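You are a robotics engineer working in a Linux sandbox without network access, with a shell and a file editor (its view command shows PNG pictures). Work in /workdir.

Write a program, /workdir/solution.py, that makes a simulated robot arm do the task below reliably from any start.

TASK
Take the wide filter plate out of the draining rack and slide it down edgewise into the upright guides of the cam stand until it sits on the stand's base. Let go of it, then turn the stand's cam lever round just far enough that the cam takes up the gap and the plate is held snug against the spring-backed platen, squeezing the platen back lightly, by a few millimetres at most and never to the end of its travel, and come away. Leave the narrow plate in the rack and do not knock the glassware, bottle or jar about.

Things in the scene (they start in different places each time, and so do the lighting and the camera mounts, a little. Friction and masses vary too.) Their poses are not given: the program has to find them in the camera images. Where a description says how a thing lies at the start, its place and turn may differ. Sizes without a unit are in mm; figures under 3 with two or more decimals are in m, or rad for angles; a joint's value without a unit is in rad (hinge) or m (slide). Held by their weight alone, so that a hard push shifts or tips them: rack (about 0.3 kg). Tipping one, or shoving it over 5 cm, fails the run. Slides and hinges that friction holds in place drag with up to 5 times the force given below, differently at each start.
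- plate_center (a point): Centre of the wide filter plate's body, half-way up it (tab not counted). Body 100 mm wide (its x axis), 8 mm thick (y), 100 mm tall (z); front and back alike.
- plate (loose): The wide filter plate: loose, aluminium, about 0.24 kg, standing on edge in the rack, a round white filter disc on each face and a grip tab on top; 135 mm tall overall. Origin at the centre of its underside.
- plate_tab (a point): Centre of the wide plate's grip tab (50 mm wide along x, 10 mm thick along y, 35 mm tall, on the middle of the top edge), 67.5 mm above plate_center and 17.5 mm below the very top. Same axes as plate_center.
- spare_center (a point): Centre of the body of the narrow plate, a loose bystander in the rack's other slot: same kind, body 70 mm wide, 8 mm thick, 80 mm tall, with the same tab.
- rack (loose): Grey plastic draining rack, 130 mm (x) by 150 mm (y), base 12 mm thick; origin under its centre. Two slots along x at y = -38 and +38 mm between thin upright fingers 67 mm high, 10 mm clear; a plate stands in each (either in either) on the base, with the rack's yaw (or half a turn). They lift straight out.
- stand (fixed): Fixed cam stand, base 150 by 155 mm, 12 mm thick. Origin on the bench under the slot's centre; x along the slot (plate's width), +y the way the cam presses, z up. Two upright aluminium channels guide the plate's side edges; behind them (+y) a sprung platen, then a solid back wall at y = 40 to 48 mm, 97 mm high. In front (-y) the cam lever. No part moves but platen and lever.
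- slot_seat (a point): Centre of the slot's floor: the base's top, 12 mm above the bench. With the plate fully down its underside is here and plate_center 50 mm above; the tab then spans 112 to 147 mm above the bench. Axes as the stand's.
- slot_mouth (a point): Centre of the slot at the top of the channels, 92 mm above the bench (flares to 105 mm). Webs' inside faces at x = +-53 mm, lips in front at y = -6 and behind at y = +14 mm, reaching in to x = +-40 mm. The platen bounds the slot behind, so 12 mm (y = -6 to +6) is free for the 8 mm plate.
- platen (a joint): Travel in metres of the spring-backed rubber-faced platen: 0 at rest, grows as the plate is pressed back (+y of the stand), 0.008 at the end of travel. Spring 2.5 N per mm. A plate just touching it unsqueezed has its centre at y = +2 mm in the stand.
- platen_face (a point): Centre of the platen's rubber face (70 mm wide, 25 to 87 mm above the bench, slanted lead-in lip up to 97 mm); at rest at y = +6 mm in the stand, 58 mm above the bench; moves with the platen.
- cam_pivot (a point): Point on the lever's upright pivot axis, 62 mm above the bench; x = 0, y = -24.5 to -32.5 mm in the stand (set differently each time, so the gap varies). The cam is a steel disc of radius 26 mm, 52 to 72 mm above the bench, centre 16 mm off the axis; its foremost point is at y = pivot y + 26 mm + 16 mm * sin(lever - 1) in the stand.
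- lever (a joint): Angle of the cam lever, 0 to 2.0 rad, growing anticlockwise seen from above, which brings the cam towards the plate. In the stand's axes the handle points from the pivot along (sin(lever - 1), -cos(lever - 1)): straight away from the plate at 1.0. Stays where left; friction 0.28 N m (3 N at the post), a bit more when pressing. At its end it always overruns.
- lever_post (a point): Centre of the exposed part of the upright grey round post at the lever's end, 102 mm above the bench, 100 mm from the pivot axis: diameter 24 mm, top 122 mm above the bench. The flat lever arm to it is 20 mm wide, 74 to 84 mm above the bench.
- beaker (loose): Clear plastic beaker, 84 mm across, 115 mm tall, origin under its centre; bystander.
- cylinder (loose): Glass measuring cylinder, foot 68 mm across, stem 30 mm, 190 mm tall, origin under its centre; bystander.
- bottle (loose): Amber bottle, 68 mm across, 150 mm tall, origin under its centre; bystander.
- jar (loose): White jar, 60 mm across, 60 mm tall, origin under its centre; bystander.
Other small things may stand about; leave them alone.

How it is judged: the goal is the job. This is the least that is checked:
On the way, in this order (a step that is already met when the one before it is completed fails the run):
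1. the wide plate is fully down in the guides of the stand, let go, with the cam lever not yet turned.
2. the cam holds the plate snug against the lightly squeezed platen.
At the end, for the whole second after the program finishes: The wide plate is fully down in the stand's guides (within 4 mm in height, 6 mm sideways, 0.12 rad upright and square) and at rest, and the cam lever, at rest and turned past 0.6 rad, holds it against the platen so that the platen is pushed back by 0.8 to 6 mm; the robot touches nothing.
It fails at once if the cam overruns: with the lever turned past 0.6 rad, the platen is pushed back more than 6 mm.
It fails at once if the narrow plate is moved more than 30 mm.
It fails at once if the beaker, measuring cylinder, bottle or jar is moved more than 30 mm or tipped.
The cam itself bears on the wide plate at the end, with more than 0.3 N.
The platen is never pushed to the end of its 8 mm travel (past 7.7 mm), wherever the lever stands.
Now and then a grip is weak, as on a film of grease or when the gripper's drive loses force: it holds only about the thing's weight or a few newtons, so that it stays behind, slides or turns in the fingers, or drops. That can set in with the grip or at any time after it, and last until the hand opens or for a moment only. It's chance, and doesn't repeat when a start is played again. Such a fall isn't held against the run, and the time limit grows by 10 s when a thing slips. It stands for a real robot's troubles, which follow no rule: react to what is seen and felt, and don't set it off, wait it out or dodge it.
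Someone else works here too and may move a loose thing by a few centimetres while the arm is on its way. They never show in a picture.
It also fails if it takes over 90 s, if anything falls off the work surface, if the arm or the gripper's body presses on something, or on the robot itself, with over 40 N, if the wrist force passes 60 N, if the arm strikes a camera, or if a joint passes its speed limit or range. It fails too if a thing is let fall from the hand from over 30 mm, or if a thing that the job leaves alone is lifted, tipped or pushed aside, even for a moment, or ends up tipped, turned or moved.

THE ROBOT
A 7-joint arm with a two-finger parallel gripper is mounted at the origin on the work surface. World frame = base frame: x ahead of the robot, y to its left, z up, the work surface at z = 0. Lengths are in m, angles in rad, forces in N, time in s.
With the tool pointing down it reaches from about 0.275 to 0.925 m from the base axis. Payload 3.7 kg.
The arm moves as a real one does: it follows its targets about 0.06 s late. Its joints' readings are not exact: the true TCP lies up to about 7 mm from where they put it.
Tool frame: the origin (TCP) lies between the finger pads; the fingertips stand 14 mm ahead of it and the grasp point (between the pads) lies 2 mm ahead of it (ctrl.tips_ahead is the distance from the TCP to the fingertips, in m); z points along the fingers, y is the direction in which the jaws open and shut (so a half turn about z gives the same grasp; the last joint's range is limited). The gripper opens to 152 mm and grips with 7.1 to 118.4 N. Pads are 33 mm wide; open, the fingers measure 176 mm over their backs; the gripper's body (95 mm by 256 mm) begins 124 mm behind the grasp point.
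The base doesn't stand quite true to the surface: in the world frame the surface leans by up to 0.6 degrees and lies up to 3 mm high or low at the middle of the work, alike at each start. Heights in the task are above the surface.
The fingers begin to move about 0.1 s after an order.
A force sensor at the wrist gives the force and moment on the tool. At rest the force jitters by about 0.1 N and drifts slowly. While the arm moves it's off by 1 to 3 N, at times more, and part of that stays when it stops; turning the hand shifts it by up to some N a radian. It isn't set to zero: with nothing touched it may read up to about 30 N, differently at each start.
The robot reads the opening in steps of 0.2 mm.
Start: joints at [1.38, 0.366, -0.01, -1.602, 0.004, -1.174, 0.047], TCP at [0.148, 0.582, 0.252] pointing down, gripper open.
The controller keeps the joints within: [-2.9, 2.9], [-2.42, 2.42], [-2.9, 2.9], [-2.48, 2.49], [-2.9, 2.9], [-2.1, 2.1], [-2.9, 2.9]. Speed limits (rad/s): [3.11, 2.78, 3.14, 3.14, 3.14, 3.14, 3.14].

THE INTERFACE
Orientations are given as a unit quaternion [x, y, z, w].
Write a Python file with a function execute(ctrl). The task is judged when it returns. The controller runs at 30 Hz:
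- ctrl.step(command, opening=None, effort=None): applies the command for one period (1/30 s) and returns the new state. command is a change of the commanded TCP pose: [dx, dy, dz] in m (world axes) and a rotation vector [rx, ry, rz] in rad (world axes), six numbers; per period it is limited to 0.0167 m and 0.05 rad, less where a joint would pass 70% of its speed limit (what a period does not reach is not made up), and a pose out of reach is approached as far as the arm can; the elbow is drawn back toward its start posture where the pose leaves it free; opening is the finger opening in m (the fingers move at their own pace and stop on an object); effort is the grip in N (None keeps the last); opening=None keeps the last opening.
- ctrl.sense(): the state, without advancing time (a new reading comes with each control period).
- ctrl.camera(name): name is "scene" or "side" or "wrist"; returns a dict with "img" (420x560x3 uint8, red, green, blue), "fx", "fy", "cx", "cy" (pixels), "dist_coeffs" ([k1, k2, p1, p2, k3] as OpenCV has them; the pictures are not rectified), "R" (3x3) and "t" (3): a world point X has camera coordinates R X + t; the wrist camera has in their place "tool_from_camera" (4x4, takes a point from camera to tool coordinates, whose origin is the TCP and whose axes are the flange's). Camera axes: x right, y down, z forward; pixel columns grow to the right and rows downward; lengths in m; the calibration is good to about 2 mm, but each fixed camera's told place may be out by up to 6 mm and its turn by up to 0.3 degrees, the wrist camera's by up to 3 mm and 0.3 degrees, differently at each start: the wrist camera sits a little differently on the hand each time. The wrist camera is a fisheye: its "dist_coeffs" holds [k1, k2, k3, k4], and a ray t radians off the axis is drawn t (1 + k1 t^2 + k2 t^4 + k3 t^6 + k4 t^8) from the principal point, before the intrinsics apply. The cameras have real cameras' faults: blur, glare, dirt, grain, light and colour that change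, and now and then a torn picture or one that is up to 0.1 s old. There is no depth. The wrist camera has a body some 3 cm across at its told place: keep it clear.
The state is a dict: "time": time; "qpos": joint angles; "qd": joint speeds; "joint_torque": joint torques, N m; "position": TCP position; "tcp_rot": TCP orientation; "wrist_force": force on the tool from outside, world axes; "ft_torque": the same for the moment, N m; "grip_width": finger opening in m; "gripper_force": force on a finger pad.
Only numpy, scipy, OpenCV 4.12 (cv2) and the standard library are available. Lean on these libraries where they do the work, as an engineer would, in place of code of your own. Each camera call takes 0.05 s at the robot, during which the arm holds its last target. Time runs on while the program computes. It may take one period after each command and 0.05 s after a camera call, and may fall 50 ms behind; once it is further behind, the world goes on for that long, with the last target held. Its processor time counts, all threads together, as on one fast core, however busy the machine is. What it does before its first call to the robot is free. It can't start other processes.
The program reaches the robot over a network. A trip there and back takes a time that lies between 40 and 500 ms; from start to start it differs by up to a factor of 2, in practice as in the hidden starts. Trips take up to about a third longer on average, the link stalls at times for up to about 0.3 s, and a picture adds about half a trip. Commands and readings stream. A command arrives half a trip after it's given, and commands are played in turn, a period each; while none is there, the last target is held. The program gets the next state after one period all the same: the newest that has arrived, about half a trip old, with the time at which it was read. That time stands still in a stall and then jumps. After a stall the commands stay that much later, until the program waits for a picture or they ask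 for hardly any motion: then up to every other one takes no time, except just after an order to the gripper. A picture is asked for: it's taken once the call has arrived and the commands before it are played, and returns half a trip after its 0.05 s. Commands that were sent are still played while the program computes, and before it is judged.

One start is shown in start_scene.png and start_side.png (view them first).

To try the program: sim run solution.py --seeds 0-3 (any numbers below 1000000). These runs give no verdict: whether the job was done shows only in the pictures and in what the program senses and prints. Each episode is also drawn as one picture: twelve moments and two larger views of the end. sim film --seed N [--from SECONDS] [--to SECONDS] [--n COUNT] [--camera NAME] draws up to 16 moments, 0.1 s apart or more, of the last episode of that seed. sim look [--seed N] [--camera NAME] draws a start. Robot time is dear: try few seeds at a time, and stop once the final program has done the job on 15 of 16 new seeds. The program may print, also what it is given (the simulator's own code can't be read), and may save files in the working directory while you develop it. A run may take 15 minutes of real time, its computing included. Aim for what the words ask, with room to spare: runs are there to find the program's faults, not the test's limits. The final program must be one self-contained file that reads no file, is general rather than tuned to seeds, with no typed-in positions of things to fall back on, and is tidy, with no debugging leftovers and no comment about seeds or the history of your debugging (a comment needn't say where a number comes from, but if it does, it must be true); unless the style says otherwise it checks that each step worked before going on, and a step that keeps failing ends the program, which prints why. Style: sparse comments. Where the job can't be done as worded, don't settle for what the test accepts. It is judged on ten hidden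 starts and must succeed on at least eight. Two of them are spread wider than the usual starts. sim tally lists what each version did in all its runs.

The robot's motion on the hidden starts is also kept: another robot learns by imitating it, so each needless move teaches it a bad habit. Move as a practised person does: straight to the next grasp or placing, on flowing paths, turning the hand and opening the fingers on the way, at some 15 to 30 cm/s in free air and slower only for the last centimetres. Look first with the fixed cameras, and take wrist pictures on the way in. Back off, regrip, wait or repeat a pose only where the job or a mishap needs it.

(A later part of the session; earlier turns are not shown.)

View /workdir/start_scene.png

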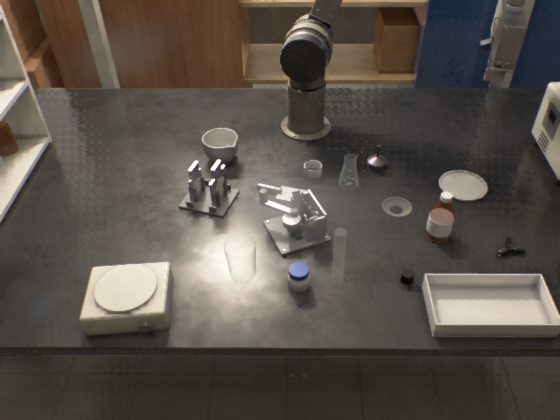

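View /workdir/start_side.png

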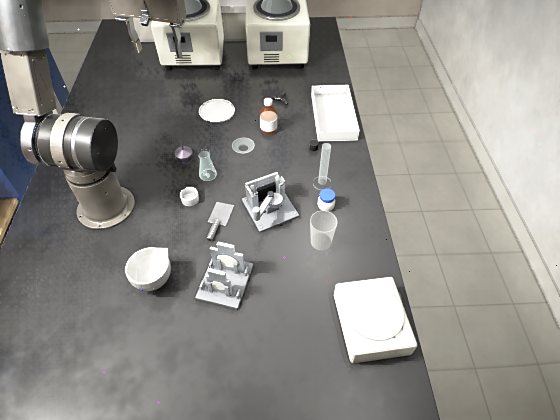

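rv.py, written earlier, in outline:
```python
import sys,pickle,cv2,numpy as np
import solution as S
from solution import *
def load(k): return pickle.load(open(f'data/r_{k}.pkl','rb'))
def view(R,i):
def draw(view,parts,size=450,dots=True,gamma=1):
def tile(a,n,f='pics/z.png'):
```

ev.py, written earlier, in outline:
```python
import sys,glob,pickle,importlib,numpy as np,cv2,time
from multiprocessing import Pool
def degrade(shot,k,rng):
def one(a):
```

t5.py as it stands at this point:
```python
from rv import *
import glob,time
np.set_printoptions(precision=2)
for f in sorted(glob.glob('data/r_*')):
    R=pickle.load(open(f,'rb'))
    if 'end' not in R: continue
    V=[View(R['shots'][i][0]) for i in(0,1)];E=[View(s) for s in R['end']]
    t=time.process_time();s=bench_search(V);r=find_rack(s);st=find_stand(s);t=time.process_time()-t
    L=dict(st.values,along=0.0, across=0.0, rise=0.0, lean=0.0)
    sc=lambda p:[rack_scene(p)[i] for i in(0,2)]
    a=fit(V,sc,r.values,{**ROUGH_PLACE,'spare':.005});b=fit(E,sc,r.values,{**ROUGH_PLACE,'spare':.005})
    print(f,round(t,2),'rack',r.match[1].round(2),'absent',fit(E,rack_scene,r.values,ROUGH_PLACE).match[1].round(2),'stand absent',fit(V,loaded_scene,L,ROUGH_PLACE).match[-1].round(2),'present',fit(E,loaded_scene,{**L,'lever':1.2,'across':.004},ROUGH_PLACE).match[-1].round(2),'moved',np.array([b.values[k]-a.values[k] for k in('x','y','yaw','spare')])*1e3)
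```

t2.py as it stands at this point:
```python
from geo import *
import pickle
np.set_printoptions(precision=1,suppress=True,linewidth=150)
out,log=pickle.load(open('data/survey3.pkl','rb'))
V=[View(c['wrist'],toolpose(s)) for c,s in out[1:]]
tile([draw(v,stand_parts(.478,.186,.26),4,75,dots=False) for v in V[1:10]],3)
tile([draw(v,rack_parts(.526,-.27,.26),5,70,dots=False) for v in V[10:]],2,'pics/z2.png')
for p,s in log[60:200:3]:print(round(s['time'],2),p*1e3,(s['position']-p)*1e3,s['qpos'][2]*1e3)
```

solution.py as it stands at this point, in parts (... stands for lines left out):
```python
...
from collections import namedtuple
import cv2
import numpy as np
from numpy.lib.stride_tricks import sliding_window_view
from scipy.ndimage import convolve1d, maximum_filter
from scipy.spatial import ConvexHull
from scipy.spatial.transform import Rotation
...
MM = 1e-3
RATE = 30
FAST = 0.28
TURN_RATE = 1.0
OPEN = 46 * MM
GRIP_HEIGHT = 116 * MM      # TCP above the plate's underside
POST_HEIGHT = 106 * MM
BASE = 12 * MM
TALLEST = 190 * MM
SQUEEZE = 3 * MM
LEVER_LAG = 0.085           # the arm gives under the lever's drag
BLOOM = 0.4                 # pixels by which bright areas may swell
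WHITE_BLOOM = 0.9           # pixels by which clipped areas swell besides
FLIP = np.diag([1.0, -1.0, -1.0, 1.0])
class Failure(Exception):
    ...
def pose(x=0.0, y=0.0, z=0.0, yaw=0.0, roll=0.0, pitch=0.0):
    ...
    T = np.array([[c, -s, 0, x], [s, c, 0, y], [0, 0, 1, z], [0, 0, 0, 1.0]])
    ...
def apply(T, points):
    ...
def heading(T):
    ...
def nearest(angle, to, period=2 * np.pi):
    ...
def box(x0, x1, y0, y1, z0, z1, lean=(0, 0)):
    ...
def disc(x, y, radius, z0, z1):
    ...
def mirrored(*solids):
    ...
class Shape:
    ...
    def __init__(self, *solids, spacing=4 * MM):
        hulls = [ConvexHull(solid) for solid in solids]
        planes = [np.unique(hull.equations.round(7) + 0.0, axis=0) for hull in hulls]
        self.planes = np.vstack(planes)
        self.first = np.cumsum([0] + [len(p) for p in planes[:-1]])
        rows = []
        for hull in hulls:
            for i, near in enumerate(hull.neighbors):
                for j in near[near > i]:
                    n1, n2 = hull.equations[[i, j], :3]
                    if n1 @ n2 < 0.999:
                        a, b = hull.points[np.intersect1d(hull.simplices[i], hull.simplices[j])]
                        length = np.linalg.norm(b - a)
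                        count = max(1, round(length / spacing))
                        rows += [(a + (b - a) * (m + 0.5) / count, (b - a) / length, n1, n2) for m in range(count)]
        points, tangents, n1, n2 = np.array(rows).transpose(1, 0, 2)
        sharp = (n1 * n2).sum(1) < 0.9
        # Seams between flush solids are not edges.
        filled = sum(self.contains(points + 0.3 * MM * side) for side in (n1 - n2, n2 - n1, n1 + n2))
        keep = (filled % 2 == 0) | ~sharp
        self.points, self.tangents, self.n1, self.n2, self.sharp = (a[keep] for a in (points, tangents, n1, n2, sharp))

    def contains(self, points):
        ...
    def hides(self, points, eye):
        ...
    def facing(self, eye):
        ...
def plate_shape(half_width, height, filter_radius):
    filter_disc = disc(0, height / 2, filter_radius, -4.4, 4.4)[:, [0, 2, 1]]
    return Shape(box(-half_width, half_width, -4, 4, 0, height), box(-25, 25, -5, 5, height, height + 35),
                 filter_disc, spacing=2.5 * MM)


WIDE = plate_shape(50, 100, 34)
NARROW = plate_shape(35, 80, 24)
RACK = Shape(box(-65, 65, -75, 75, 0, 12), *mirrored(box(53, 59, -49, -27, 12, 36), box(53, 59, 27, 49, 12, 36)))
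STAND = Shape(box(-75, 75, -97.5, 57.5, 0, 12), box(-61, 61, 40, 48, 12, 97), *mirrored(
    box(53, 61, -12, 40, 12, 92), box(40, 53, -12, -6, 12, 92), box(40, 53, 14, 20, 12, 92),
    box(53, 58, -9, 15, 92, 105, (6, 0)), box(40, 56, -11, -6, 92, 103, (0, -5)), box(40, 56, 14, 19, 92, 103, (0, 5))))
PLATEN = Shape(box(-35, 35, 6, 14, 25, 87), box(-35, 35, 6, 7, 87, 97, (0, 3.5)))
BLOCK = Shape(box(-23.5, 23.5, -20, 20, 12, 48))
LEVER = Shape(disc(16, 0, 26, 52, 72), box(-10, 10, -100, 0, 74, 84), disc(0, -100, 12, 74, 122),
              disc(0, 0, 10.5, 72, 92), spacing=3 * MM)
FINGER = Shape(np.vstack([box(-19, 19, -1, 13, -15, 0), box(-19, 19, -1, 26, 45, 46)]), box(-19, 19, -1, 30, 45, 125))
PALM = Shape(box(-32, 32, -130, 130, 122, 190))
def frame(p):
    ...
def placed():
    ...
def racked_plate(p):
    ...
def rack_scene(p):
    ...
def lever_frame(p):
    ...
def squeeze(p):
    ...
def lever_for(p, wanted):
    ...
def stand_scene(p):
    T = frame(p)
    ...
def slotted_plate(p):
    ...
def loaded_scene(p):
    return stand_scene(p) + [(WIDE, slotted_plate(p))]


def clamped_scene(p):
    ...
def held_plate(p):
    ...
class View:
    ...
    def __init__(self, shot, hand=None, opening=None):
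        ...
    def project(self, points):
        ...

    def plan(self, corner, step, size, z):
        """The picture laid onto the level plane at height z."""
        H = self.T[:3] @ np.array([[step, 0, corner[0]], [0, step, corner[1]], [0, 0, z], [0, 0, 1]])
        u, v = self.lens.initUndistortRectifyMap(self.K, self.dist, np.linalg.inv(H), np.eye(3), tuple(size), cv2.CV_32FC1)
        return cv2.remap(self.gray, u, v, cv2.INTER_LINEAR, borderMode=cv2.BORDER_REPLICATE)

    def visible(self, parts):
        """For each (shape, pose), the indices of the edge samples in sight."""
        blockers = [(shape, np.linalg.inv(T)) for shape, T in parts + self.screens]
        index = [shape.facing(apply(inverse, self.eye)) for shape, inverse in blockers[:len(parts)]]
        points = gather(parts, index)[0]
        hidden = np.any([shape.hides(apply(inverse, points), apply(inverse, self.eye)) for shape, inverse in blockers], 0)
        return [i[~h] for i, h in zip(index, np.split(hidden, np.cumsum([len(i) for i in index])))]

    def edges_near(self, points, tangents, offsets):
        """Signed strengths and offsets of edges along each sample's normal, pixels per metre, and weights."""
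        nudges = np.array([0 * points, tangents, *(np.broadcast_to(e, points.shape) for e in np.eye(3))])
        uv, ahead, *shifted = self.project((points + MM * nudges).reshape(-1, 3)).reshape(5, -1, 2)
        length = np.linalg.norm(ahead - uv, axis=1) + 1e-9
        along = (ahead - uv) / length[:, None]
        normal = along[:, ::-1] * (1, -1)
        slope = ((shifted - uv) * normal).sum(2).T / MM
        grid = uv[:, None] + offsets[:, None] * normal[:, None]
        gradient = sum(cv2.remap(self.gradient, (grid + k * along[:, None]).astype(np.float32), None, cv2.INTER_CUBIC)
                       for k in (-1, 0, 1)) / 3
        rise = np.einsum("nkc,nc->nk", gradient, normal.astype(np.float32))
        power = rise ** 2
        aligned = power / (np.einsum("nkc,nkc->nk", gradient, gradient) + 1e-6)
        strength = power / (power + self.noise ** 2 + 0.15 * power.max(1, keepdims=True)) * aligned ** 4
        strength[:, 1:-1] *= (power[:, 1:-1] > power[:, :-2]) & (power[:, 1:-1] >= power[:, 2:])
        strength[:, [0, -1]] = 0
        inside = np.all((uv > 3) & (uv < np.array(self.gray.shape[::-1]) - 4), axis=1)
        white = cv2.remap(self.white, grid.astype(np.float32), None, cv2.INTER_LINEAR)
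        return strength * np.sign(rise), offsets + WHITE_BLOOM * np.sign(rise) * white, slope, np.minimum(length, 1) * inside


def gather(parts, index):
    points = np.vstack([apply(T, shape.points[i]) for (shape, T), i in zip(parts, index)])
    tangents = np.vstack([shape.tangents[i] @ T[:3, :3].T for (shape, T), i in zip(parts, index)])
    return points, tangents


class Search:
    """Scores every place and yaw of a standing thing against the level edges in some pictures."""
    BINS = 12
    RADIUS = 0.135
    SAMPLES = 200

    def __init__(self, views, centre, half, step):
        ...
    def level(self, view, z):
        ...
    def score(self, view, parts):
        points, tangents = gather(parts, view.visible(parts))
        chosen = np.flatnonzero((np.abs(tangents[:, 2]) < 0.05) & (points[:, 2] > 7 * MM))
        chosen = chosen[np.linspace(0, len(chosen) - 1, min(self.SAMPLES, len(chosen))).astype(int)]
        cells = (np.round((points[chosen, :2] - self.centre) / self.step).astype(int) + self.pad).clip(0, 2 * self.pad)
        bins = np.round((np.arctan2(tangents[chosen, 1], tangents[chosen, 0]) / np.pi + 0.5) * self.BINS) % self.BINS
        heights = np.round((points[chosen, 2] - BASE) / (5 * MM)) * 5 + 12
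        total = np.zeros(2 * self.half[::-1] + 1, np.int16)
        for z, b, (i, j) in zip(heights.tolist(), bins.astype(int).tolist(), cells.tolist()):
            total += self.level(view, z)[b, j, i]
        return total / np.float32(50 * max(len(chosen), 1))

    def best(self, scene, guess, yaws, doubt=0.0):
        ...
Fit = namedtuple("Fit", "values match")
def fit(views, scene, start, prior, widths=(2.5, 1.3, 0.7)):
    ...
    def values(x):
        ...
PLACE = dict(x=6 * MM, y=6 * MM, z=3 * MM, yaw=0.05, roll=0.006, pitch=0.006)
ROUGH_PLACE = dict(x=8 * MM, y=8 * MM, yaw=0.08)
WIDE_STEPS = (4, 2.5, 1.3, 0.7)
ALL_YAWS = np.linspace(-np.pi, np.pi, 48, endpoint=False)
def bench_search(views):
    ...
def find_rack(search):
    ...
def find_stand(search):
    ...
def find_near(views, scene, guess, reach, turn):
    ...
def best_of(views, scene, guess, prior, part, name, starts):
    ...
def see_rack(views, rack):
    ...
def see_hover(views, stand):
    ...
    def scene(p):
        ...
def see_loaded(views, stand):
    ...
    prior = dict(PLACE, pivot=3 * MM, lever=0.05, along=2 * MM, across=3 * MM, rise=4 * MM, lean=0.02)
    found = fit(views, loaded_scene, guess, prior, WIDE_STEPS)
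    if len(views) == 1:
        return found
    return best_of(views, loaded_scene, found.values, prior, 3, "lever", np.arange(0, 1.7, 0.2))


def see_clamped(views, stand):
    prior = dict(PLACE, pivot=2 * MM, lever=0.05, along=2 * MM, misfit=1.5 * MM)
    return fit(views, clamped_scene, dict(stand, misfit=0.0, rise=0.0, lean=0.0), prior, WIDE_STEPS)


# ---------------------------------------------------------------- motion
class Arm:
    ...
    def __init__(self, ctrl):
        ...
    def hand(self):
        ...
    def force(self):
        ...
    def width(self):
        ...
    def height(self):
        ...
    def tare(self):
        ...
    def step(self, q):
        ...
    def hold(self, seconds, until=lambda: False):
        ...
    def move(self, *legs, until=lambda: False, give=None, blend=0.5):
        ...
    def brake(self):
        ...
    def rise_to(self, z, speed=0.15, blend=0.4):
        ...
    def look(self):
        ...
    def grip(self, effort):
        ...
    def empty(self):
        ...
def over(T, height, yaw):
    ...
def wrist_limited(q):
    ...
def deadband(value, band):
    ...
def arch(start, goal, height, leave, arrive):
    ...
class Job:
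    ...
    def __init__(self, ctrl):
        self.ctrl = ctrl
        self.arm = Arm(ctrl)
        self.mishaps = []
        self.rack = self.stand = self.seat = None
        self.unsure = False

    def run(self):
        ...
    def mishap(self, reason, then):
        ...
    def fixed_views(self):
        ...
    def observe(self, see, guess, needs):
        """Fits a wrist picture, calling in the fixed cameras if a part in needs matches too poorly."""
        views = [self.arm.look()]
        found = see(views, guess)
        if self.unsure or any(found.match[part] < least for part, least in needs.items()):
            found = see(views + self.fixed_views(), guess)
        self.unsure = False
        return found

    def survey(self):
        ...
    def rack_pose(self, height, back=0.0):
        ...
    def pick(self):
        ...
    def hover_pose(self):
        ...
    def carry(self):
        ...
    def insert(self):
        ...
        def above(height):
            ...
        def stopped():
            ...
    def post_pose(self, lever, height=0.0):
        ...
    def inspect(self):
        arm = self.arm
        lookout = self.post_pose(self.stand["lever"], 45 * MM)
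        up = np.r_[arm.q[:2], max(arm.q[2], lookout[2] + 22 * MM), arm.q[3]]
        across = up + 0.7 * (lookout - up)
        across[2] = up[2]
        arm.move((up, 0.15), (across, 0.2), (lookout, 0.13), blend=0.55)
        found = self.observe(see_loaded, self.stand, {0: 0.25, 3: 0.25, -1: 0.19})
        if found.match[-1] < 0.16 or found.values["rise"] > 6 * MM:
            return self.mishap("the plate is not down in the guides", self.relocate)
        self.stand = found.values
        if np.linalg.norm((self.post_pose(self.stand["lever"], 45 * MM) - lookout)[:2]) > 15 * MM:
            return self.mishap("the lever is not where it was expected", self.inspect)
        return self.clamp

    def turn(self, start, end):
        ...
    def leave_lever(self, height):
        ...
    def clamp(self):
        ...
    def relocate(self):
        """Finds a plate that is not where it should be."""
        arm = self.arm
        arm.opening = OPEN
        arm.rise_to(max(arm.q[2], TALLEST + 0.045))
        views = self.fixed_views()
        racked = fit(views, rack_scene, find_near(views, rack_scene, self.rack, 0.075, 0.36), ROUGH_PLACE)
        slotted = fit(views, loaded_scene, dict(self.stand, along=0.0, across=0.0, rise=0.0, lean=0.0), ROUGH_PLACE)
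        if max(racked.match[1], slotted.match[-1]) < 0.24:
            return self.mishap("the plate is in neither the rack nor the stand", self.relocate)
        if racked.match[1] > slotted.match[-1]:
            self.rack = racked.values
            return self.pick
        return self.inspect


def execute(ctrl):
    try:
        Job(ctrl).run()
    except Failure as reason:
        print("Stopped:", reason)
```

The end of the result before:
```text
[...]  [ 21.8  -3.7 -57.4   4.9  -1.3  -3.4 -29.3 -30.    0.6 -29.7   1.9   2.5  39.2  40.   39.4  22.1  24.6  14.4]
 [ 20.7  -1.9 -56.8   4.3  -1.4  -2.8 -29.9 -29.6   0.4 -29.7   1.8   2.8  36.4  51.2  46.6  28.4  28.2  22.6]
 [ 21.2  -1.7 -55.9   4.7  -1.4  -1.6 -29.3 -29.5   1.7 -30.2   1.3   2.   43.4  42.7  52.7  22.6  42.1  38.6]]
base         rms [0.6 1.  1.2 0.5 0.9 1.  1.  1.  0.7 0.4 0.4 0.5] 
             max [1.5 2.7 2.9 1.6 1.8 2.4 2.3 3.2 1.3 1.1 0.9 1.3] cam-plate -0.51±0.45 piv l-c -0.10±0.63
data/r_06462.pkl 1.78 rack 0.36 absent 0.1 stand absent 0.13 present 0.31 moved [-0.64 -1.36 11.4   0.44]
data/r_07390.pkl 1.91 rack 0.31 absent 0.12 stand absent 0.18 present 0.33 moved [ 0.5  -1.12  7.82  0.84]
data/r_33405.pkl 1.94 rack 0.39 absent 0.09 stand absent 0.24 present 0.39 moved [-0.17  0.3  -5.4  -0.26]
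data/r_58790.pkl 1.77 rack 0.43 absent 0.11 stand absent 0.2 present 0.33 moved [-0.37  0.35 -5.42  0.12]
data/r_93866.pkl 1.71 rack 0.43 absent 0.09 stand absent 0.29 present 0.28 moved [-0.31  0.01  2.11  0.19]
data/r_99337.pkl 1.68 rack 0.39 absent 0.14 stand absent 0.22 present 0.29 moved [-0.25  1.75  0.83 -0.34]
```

```bash
cd /workdir; python3 - <<'E'
s=open('solution.py').read()
def rep(a,b):
    global s
    assert a in s,a
    s=s.replace(a,b)
rep("def visible(self, parts):","def visible(self, parts, level_only=False):")
rep('''        points = gather(parts, index)[0]
        hidden''','''        if level_only:
            index = [i[shape.level[i]][::2] for (shape, _), i in zip(parts, index)]
        points = gather(parts, index)[0]
        hidden''')
rep('''(a[keep] for a in (points, tangents, n1, n2, sharp))
''','''(a[keep] for a in (points, tangents, n1, n2, sharp))
        self.level = (np.abs(self.tangents[:, 2]) < 0.01) & (self.points[:, 2] > 7 * MM)
''')
a=s.index("        points, tangents = gather(parts, view.visible(parts))");b=s.index("        total = np.zeros")
s=s[:a]+'''        points, tangents = gather(parts, view.visible(parts, level_only=True))
        cells = (np.round((points[:, :2] - self.centre) / self.step).astype(int) + self.pad).clip(0, 2 * self.pad)
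        bins = np.round((np.arctan2(tangents[:, 1], tangents[:, 0]) / np.pi + 0.5) * self.BINS) % self.BINS
        heights = np.round((points[:, 2] - BASE) / (5 * MM)) * 5 + 12
'''+s[b:]
rep("max(len(chosen), 1)","max(len(points), 1)")
rep("    SAMPLES = 200\n","")
rep('''NARROW = plate''','''WIDE_BODY = Shape(box(-50, 50, -4, 4, 0, 100), spacing=3 * MM)
WIDE_TAB = Shape(box(-25, 25, -5, 5, 100, 135), spacing=2.5 * MM)
NARROW = plate''')
rep("    return stand_scene(p) + [(WIDE, slotted_plate(p))]","    return stand_scene(p) + [(shape, slotted_plate(p)) for shape in (WIDE_BODY, WIDE_TAB)]")
open('solution.py','w').write(s)
E
export OMP_NUM_THREADS=1; python3 t5.py; python3 ev.py v | awk '/^data/{print} /^ ?\[/{print $(NF-1),$NF} /rms|max/' | paste - - - - -; cat > t6.py <<'E'
from rv import *
import glob,time,cProfile,pstats
np.set_printoptions(precision=2)
for f in sorted(glob.glob('data/s_*')):
    d=pickle.load(open(f,'rb'));V=[View(d[n]) for n in('scene','side')]
    s=bench_search(V);r=find_rack(s);st=find_stand(s)
    print(f,np.array([r.values[k] for k in('x','y','yaw')]),r.match,np.array([st.values[k] for k in('x','y','yaw','lever')]),st.match)
cProfile.run('s=bench_search(V);r=find_rack(s);st=find_stand(s)','/tmp/p');pstats.Stats('/tmp/p').sort_stats('tottime').print_stats(6)
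out,_=pickle.load(open('data/survey3.pkl','rb'))
for c,s in out[2:5]:
    T=np.eye(4);T[:3,:3]=Rotation.from_quat(s['tcp_rot']).as_matrix();T[:3,3]=s['position']
    print('absent',see_loaded([View(c['wrist'],T@FLIP,s['grip_width'])],dict(placed(),x=.476,y=.19,yaw=.2,pivot=-.029,lever=.28)).match)
E
python3 t6.py
```

```text
data/r_06462.pkl 1.2 rack 0.36 absent 0.1 stand absent 0.12 present 0.27 moved [-0.64 -1.36 11.4   0.44]
data/r_07390.pkl 1.17 rack 0.31 absent 0.12 stand absent 0.24 present 0.36 moved [ 0.5  -1.12  7.82  0.84]
data/r_33405.pkl 1.14 rack 0.39 absent 0.09 stand absent 0.31 present 0.43 moved [-0.17  0.3  -5.4  -0.26]
data/r_58790.pkl 1.18 rack 0.43 absent 0.11 stand absent 0.27 present 0.31 moved [-0.37  0.35 -5.42  0.12]
data/r_93866.pkl 1.21 rack 0.43 absent 0.09 stand absent 0.35 present 0.32 moved [-0.31  0.01  2.11  0.19]
data/r_99337.pkl 1.23 rack 0.39 absent 0.14 stand absent 0.27 present 0.26 moved [-0.25  1.75  0.83 -0.34]
data/r_06462.pkl	46. 44.3]	16. 10.6]	25.9 20.9]	46.2 42.7]]
data/r_07390.pkl	37.7 44.7]	4. 15.1]	18.6 28.4]	18.6 29.4]]
data/r_33405.pkl	44.2 50.7]	12.3 18.9]	31.4 30.8]	24.1 29.3]]
data/r_36740.pkl	19.8 28.3]	11.8 5.9]	16. ]	17.5 14.4]]
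data/r_58790.pkl	44. ]	11.2 25.8]	25. 36.1]	30.9 38.5]]
data/r_93866.pkl	49.2 49.9]	23.8 0.6]	27.3 19.7]	38.9 30.6]]
data/r_94717.pkl	36.1 50.4]	12.7 20.4]	18.8 36.1]	32. 44.6]]
data/r_99337.pkl	48.4 46.7]	25.1 9.2]	26.9 20.2]	44. 42.2]]
base         rms [0.6 1.1 1.2 0.5 0.8 1.  1.  0.7 0.6 0.4 0.4 0.5] 	             max [1.5 2.7 2.9 1.6 1.8 2.4 2.3 1.5 1.4 1.1 0.9 1.3] cam-plate -0.54±0.39 piv l-c -0.02±0.55			
data/s_06462.pkl [ 0.48 -0.25  2.71] [0.39 0.36 0.36] [0.49 0.27 0.02 0.1 ] [0.39 0.53 0.29 0.44]
data/s_07390.pkl [ 0.48 -0.26 -2.95] [0.34 0.31 0.41] [0.71 0.03 0.07 0.04] [0.41 0.46 0.36 0.41]
data/s_16074.pkl [ 0.48 -0.35 -0.35] [0.43 0.45 0.36] [0.59 0.19 0.31 0.06] [0.42 0.58 0.3  0.4 ]
data/s_33405.pkl [ 0.51 -0.37 -0.42] [0.43 0.39 0.34] [ 0.67  0.02 -0.1   0.28] [0.39 0.46 0.34 0.44]
data/s_44575.pkl [ 0.5  -0.26 -0.13] [0.46 0.39 0.37] [ 0.59  0.14 -0.06  0.26] [0.4  0.54 0.29 0.42]
data/s_57951.pkl [ 0.58 -0.23  2.83] [0.42 0.41 0.38] [0.53 0.14 0.32 0.21] [0.42 0.51 0.15 0.4 ]
data/s_58790.pkl [ 0.44 -0.28 -0.27] [0.42 0.43 0.41] [ 0.68  0.14 -0.02  0.02] [0.43 0.49 0.18 0.42]
data/s_87095.pkl [ 0.65 -0.24 -0.03] [0.45 0.4  0.38] [ 0.56  0.18 -0.15  0.07] [0.4  0.38 0.2  0.4 ]
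data/s_93866.pkl [ 0.55 -0.31  2.86] [0.47 0.43 0.37] [ 0.51  0.02 -0.09  0.13] [0.41 0.42 0.19 0.41]
data/s_94717.pkl [ 0.53 -0.27  0.34] [0.46 0.42 0.39] [0.47 0.19 0.21 0.28] [0.43 0.53 0.25 0.44]
data/s_a.pkl [ 0.49 -0.16  2.67] [0.41 0.41 0.37] [ 0.66  0.05 -0.14 -0.  ] [0.43 0.45 0.18 0.35]
data/s_b.pkl [ 0.61 -0.33  0.06] [0.46 0.39 0.36] [0.65 0.09 0.42 0.09] [0.43 0.4  0.24 0.51]
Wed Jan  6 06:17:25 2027    /tmp/p

         137861 function calls in 1.477 seconds

   Ordered by: internal time
   List reduced from 210 to 6 due to restriction <6>

   ncalls  tottime  percall  cumtime  percall filename:lineno(function)
      192    0.409    0.002    1.107    0.006 /workdir/solution.py:284(score)
      720    0.141    0.000    0.267    0.000 /workdir/solution.py:99(hides)
     1440    0.111    0.000    0.111    0.000 {method 'reduceat' of 'numpy.ufunc' objects}
       88    0.102    0.001    0.102    0.001 {remap}
        4    0.098    0.025    0.098    0.025 {built-in method scipy.ndimage._nd_image.min_or_max_filter1d}
    46873    0.068    0.000    0.258    0.000 /workdir/solution.py:271(level)


absent [0.5  0.17 0.52 0.56 0.06 0.32]
absent [0.53 0.36 0.54 0.56 0.03 0.37]
absent [0.51 0.19 0.51 0.58 0.19 0.28]
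```

```bash
cd /workdir; cat > t7.py <<'E'
from rv import *
import glob
from ev import degrade
np.set_printoptions(precision=2)
rng=np.random.default_rng(0)
def dark(v,p):
    T=frame(p)
    P=apply(T,MM*np.array([(x,6+max(0,z-87)*.35,z) for x in range(-30,31,5) for z in range(60,96,4)]))
    ok=~np.any([s.hides(apply(np.linalg.inv(M),P),apply(np.linalg.inv(M),v.eye)) for s,M in stand_scene({**p,'platen':.001})],0)
    g=lambda P:np.median(cv2.remap(v.gray,v.project(P).astype('f4')[None],None,1))
    B=apply(T,MM*np.array([(x,40,z) for x in range(-40,41,10) for z in (88,93)]))
    return round(float(g(P[ok])/g(B)),2) if ok.any() else None
for f in sorted(glob.glob('data/r_*')):
    R=pickle.load(open(f,'rb'));F=[x for x in R['fits'] if 'rise' in x['prior']][0];sh=R['shots'][F['views'][0]]
    o=[]
    for k in range(4):
        v=View(degrade(sh[0],k,rng),*sh[1:]);r=see_loaded([v],F['values']);o+=[r.match[[1,4,5]],dark(v,r.values)]
    print(f,*o)
    if 'end' in R:
        V=[View(R['shots'][i][0]) for i in(0,1)];E=[View(s) for s in R['end']];st=find_stand(bench_search(V)).values
        L=dict(st,along=0.0, across=0.0, rise=0.0, lean=0.0)
        print('    fixed absent',fit(V,loaded_scene,L,ROUGH_PLACE).match[[1,4,5]],dark(V[1],st),'present',fit(E,loaded_scene,{**L,'lever':1.2,'across':.004},ROUGH_PLACE).match[[1,4,5]],dark(E[1],st))
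for n,idx,p in(('survey3',(2,3,4,6,7),dict(x=.476,y=.19,yaw=.2,pivot=-.029,lever=.28)),('survey0',(2,3,6,7),dict(x=.67,y=.043,yaw=-.145,pivot=-.0265,lever=.02))):
  out,_=pickle.load(open(f'data/{n}.pkl','rb'))
  for i in idx:
    c,s=out[i];T=np.eye(4);T[:3,:3]=Rotation.from_quat(s['tcp_rot']).as_matrix();T[:3,3]=s['position']
    v=View(c['wrist'],T@FLIP,s['grip_width']);r=see_loaded([v],{**placed(),**p});print('absent',r.match[[1,4,5]],dark(v,r.values))
E
python3 t7.py
```

```text
data/r_06462.pkl [0.16 0.57 0.45] 0.81 [0.03 0.26 0.17] 1.0 [0.08 0.41 0.3 ] 0.98 [0.11 0.53 0.47] 0.76
    fixed absent [0.53 0.12 0.12] 0.22 present [0.   0.39 0.27] 0.97
data/r_07390.pkl [0.13 0.49 0.38] 0.97 [0.06 0.29 0.04] 1.0 [0.06 0.49 0.22] 0.98 [0.11 0.38 0.24] 0.96
    fixed absent [0.25 0.14 0.24] 0.09 present [0.37 0.35 0.36] 0.89
data/r_33405.pkl [0.02 0.39 0.44] 1.02 [0.02 0.23 0.14] 1.0 [0.01 0.3  0.31] 1.01 [0.03 0.21 0.23] 0.99
    fixed absent [0.34 0.17 0.31] 0.24 present [0.22 0.37 0.43] 1.4
data/r_36740.pkl [0.03 0.18 0.19] 1.0 [0.03 0.13 0.12] 1.0 [0.03 0.14 0.13] 1.0 [0.03 0.19 0.16] 0.99
data/r_58790.pkl [0.1  0.49 0.33] 1.31 [0.07 0.3  0.11] 1.01 [0.09 0.33 0.24] 1.09 [0.04 0.35 0.32] 1.29
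    fixed absent [0.38 0.13 0.27] 0.22 present [0.42 0.37 0.31] 0.92
data/r_93866.pkl [0.03 0.48 0.49] 1.17 [0.03 0.22 0.23] 1.0 [0.03 0.39 0.28] 1.01 [0.01 0.43 0.4 ] 1.16
    fixed absent [0.22 0.17 0.35] 0.14 present [0.39 0.21 0.32] 0.86
data/r_94717.pkl [0.04 0.53 0.37] 1.38 [0.01 0.3  0.12] 1.0 [0.   0.4  0.18] 1.07 [0.   0.45 0.32] 1.34
data/r_99337.pkl [0.09 0.6  0.47] 0.95 [0.09 0.33 0.24] 1.0 [0.06 0.44 0.28] 0.99 [0.11 0.49 0.46] 0.94
    fixed absent [0.15 0.18 0.27] 0.2 present [0.   0.33 0.26] 1.01
absent [0.17 0.06 0.32] 0.32
absent [0.36 0.03 0.37] 0.24
absent [0.19 0.19 0.28] 0.26
absent [0.   0.18 0.32] 0.32
absent [0.22 0.14 0.17] 0.41
absent [0.22 0.19 0.29] 0.44
absent [0.05 0.16 0.24] 0.36
absent [0.34 0.11 0.27] 0.5
absent [0.11 0.12 0.29] 0.46
```

```bash
cd /workdir; python3 - <<'E'
s=open('solution.py').read()
def rep(a,b):
    global s
    assert a in s,a
    s=s.replace(a,b)
rep('''WIDE_BODY = Shape(box(-50, 50, -4, 4, 0, 100), spacing=3 * MM)
WIDE_TAB = Shape(box(-25, 25, -5, 5, 100, 135), spacing=2.5 * MM)
''','')
rep("[(shape, slotted_plate(p)) for shape in (WIDE_BODY, WIDE_TAB)]","[(WIDE, slotted_plate(p))]")
a=s.index("    def visible(self");b=s.index("    def edges_near")
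s=s[:a]+'''    def hidden(self, points, parts):
        inverses = [(shape, np.linalg.inv(T)) for shape, T in parts + self.screens]
        return np.any([shape.hides(apply(T, points), apply(T, self.eye)) for shape, T in inverses], 0)

    def visible(self, parts, level_only=False):
        """For each (shape, pose), the indices of the edge samples in sight."""
        index = [shape.facing(apply(np.linalg.inv(T), self.eye)) for shape, T in parts]
        if level_only:
            index = [i[shape.level[i]][::2] for (shape, _), i in zip(parts, index)]
        hidden = self.hidden(gather(parts, index)[0], parts)
        return [i[~h] for i, h in zip(index, np.split(hidden, np.cumsum([len(i) for i in index])))]

    def brightness(self, points):
        return np.median(cv2.remap(self.gray, self.project(points).astype(np.float32)[None], None, cv2.INTER_LINEAR))

'''+s[b:]
rep('''def see_clamped(''','''def platen_covered(view, stand):
    """Whether a plate hides the black platen, which otherwise looks much darker than the back wall."""
    T = frame(stand)
    face = apply(T, [(x * MM, 6 * MM, z * MM) for x in range(-30, 31, 5) for z in range(60, 92, 4)])
    face = face[~view.hidden(face, stand_scene({**stand, "platen": MM}))]
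    wall = apply(T, [(x * MM, 40 * MM, z * MM) for x in range(-40, 41, 10) for z in (88, 93)])
    return len(face) > 0 and view.brightness(face) > 0.6 * view.brightness(wall)


def see_clamped(''')
rep('''        views = [self.arm.look()]
        found = see(views, guess)
        if self.unsure or any(found.match[part] < least for part, least in needs.items()):
            found = see(views + self.fixed_views(), guess)
''','''        self.view = self.arm.look()
        found = see([self.view], guess)
        if self.unsure or any(found.match[part] < least for part, least in needs.items()):
            found = see([self.view] + self.fixed_views(), guess)
''')
rep("self.rack = self.stand = self.seat = None","self.rack = self.stand = self.seat = self.view = None")
rep('''{0: 0.25, 3: 0.25, -1: 0.19})
        if found.match[-1] < 0.16 or found''','''{0: 0.25, 3: 0.25})
        if not platen_covered(self.view, found.values) or found''')
a=s.index("        slotted = fit(views, loaded_scene");b=s.index("def execute")
s=s[:a]+'''        if racked.match[1] > 0.22:
            self.rack = racked.values
            return self.pick
        stand = fit(views, stand_scene, self.stand, ROUGH_PLACE).values
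        frontal = min(views, key=lambda view: apply(np.linalg.inv(frame(stand)), view.eye)[1])
        if platen_covered(frontal, stand):
            return self.inspect
        return self.mishap("the plate is in neither the rack nor the stand", self.relocate)


'''+s[b:]
open('solution.py','w').write(s)
E
cat solution.py tail.py > dev.py; sim run dev.py --seeds 8-15 | sed 's/np.float64//g' > log2.txt; grep -v "^    2 " log2.txt
```

```text
seed 8: ran (24.62 s, 1.01 s of it while the program computed)
  peaks (forces smoothed over 0.04 s; joint_speed as a share of its limit): {'wrist_N': 16.12, 'joint_speed': 0.36}
  printed:
    1 x=481.0 y=-353.3 z=1.5 yaw=-364.2 along=-0.9 lean=7.8 spare=-0.5 [0.51 0.32 0.34]
    1 x=584.6 y=195.5 z=0.5 yaw=311.1 pivot=-29.7 lever=14.8 grip_x=-0.0 grip_y=0.2 grip_z=0.1 grip_pitch=-1.3 [0.58 0.24 0.27 0.43 0.25]
    1 x=588.0 y=191.1 z=5.2 yaw=313.1 pivot=-29.1 lever=48.1 along=0.9 across=0.8 rise=1.7 lean=0.3 [0.46 0.16 0.2  0.44 0.46]
    1 x=587.7 y=195.3 z=4.7 yaw=313.6 pivot=-29.7 lever=1250.1 along=0.7 misfit=0.1 [0.45 0.17 0.32 0.44 0.39]
    The plate is clamped; the platen is pushed back about 2.3 mm.
    saved 16074
seed 9: ran (23.37 s, 1.12 s of it while the program computed)
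  peaks (forces smoothed over 0.04 s; joint_speed as a share of its limit): {'wrist_N': 16.78, 'joint_speed': 0.38}
  printed:
    1 x=590.2 y=-241.7 z=4.1 yaw=2806.3 along=0.9 lean=-0.5 spare=1.5 [0.54 0.53 0.4 ]
    1 x=543.4 y=129.8 z=2.3 yaw=310.2 pivot=-26.3 lever=230.7 grip_x=0.5 grip_y=-1.5 grip_z=0.0 grip_pitch=-0.6 [0.55 0.36 0.18 0.5  0.26]
    1 x=544.7 y=129.1 z=3.3 yaw=307.2 pivot=-25.8 lever=225.7 along=0.5 across=-2.0 rise=0.8 lean=2.3 [0.49 0.01 0.19 0.53 0.41]
    1 x=544.8 y=134.5 z=5.3 yaw=307.5 pivot=-26.3 lever=1050.3 along=0.5 misfit=0.2 [0.51 0.18 0.32 0.51 0.45]
    The plate is clamped; the platen is pushed back about 2.7 mm.
    saved 57951
seed 10: ran (24.18 s, 0.89 s of it while the program computed)
  peaks (forces smoothed over 0.04 s; joint_speed as a share of its limit): {'wrist_N': 18.34, 'joint_speed': 0.36}
  printed:
    1 x=505.8 y=-268.5 z=1.2 yaw=-139.5 along=-0.5 lean=7.5 spare=-0.7 [0.52 0.6  0.37]
    1 x=589.9 y=134.6 z=0.8 yaw=-64.2 pivot=-30.6 lever=246.2 grip_x=1.2 grip_y=-1.3 grip_z=-0.1 grip_pitch=-0.5 [0.59 0.   0.62 0.42 0.26]
    1 x=591.0 y=130.5 z=2.3 yaw=-70.6 pivot=-31.4 lever=256.9 along=0.9 across=0.4 rise=2.0 lean=5.5 [0.49 0.09 0.29 0.41 0.44]
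    1 x=591.8 y=131.9 z=2.4 yaw=-69.1 pivot=-32.2 lever=1389.2 along=1.8 misfit=-0.0 [0.48 0.17 0.32 0.4  0.42]
    1 x=591.9 y=132.0 z=2.1 yaw=-70.2 pivot=-32.0 lever=1453.3 along=1.8 misfit=0.3 [0.49 0.16 0.29 0.37 0.42]
    The plate is clamped; the platen is pushed back about 3.1 mm.
    saved 44575
seed 11: ran (24.89 s, 0.76 s of it while the program computed)
  peaks (forces smoothed over 0.04 s; joint_speed as a share of its limit): {'wrist_N': 18.61, 'joint_speed': 0.34}
  printed:
    1 x=655.6 y=-240.4 z=1.3 yaw=-55.3 along=-0.6 lean=7.5 spare=-1.0 [0.51 0.55 0.37]
    1 x=560.0 y=173.4 z=0.3 yaw=-145.8 pivot=-26.9 lever=67.7 grip_x=0.5 grip_y=-1.9 grip_z=0.1 grip_pitch=-1.8 [0.58 0.2  0.17 0.32 0.27]
    1 x=563.4 y=170.9 z=2.2 yaw=-141.5 pivot=-24.9 lever=70.5 along=0.5 across=-1.6 rise=0.9 lean=-2.1 [0.46 0.13 0.29 0.31 0.38]
    1 x=566.5 y=174.0 z=2.7 yaw=-136.4 pivot=-25.7 lever=958.0 along=0.4 misfit=0.0 [0.48 0.22 0.36 0.37 0.38]
    1 x=566.6 y=174.8 z=2.5 yaw=-135.6 pivot=-25.6 lever=1050.7 along=0.3 misfit=0.0 [0.48 0.2  0.4  0.38 0.39]
    The plate is clamped; the platen is pushed back about 3.2 mm.
    saved 87095
seed 12: ran (28.82 s, 0.97 s of it while the program computed)
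  peaks (forces smoothed over 0.04 s; joint_speed as a share of its limit): {'wrist_N': 19.43, 'joint_speed': 0.35}
  printed:
    1 x=612.9 y=-241.6 z=2.5 yaw=-2931.3 along=0.7 lean=4.8 spare=1.0 [0.44 0.52 0.35]
    8.9 s: the plate slipped out of the fingers
    1 x=612.2 y=-240.2 z=3.5 yaw=-2929.0 along=0.9 lean=0.9 spare=1.1 [0.49 0.51 0.39]
    1 x=588.5 y=188.9 z=1.7 yaw=-51.5 pivot=-31.2 lever=292.6 grip_x=-0.4 grip_y=-1.3 grip_z=0.1 grip_pitch=-0.9 [0.55 0.3  0.14 0.49 0.36]
    1 x=590.9 y=186.6 z=4.4 yaw=-58.1 pivot=-31.1 lever=288.7 along=-0.2 across=-0.2 rise=1.6 lean=5.5 [0.43 0.05 0.13 0.47 0.48]
    1 x=589.4 y=190.7 z=6.6 yaw=-54.2 pivot=-31.2 lever=1353.1 along=-0.6 misfit=0.2 [0.44 0.42 0.29 0.42 0.39]
    The plate is clamped; the platen is pushed back about 2.5 mm.
    saved 78903
seed 13: ran (23.27 s, 0.92 s of it while the program computed)
  peaks (forces smoothed over 0.04 s; joint_speed as a share of its limit): {'wrist_N': 19.17, 'joint_speed': 0.33}
  printed:
    1 x=586.3 y=-195.7 z=3.8 yaw=-2680.1 along=1.4 lean=3.0 spare=2.3 [0.57 0.67 0.42]
    1 x=628.6 y=267.2 z=2.7 yaw=2.1 pivot=-26.0 lever=227.1 grip_x=-1.0 grip_y=-1.8 grip_z=0.1 grip_pitch=-0.5 [0.56 0.22 0.26 0.5  0.23]
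    1 x=633.0 y=265.2 z=6.0 yaw=-9.1 pivot=-25.4 lever=230.0 along=0.6 across=-1.0 rise=-0.1 lean=0.6 [0.49 0.07 0.28 0.49 0.29]
    1 x=633.0 y=270.4 z=6.8 yaw=-3.8 pivot=-26.1 lever=1022.3 along=0.7 misfit=0.3 [0.51 0.22 0.26 0.45 0.39]
    The plate is clamped; the platen is pushed back about 2.4 mm.
    saved 73496
seed 14: ran (23.07 s, 0.87 s of it while the program computed)
  peaks (forces smoothed over 0.04 s; joint_speed as a share of its limit): {'wrist_N': 18.88, 'joint_speed': 0.36}
  printed:
    1 x=470.7 y=-254.8 z=3.3 yaw=-203.1 along=-1.0 lean=9.7 spare=-1.5 [0.57 0.48 0.39]
    1 x=658.9 y=234.1 z=1.5 yaw=357.9 pivot=-28.5 lever=267.6 grip_x=0.3 grip_y=-2.1 grip_z=0.0 grip_pitch=-1.8 [0.53 0.11 0.14 0.43 0.26]
    1 x=662.8 y=231.6 z=4.3 yaw=352.2 pivot=-28.2 lever=275.6 along=-0.5 across=-0.3 rise=1.4 lean=5.7 [0.46 0.02 0.16 0.51 0.41]
    1 x=662.5 y=236.0 z=6.5 yaw=354.9 pivot=-28.4 lever=1196.2 along=-0.2 misfit=0.0 [0.42 0.33 0.39 0.3  0.36]
    The plate is clamped; the platen is pushed back about 2.8 mm.
    saved 38241
seed 15: ran (25.51 s, 0.99 s of it while the program computed)
  peaks (forces smoothed over 0.04 s; joint_speed as a share of its limit): {'wrist_N': 17.76, 'joint_speed': 0.34}
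  printed:
    1 x=483.5 y=-365.5 z=4.0 yaw=196.0 along=-0.6 lean=8.2 spare=-1.4 [0.54 0.56 0.42]
    1 x=586.6 y=279.2 z=2.6 yaw=-134.6 pivot=-31.9 lever=290.4 grip_x=1.1 grip_y=-0.6 grip_z=-0.0 grip_pitch=-1.2 [0.54 0.18 0.12 0.52 0.25]
    1 x=587.8 y=275.7 z=5.2 yaw=-141.8 pivot=-32.1 lever=284.1 along=-0.4 across=0.9 rise=1.6 lean=7.3 [0.49 0.09 0.34 0.55 0.5 ]
    1 x=586.8 y=276.5 z=6.9 yaw=-135.5 pivot=-32.0 lever=1418.5 along=-0.5 misfit=0.1 [0.44 0.27 0.31 0.45 0.4 ]
    The plate is clamped; the platen is pushed back about 2.6 mm.
    saved 48038
seed 8 drawn, picture: /workdir/pics/film_31_8.png
seed 9 drawn, picture: /workdir/pics/film_31_9.png
seed 10 drawn, picture: /workdir/pics/film_31_10.png
seed 11 drawn, picture: /workdir/pics/film_31_11.png
seed 12 drawn, picture: /workdir/pics/film_31_12.png
seed 13 drawn, picture: /workdir/pics/film_31_13.png
seed 14 drawn, picture: /workdir/pics/film_31_14.png
seed 15 drawn, picture: /workdir/pics/film_31_15.png
8 run
```

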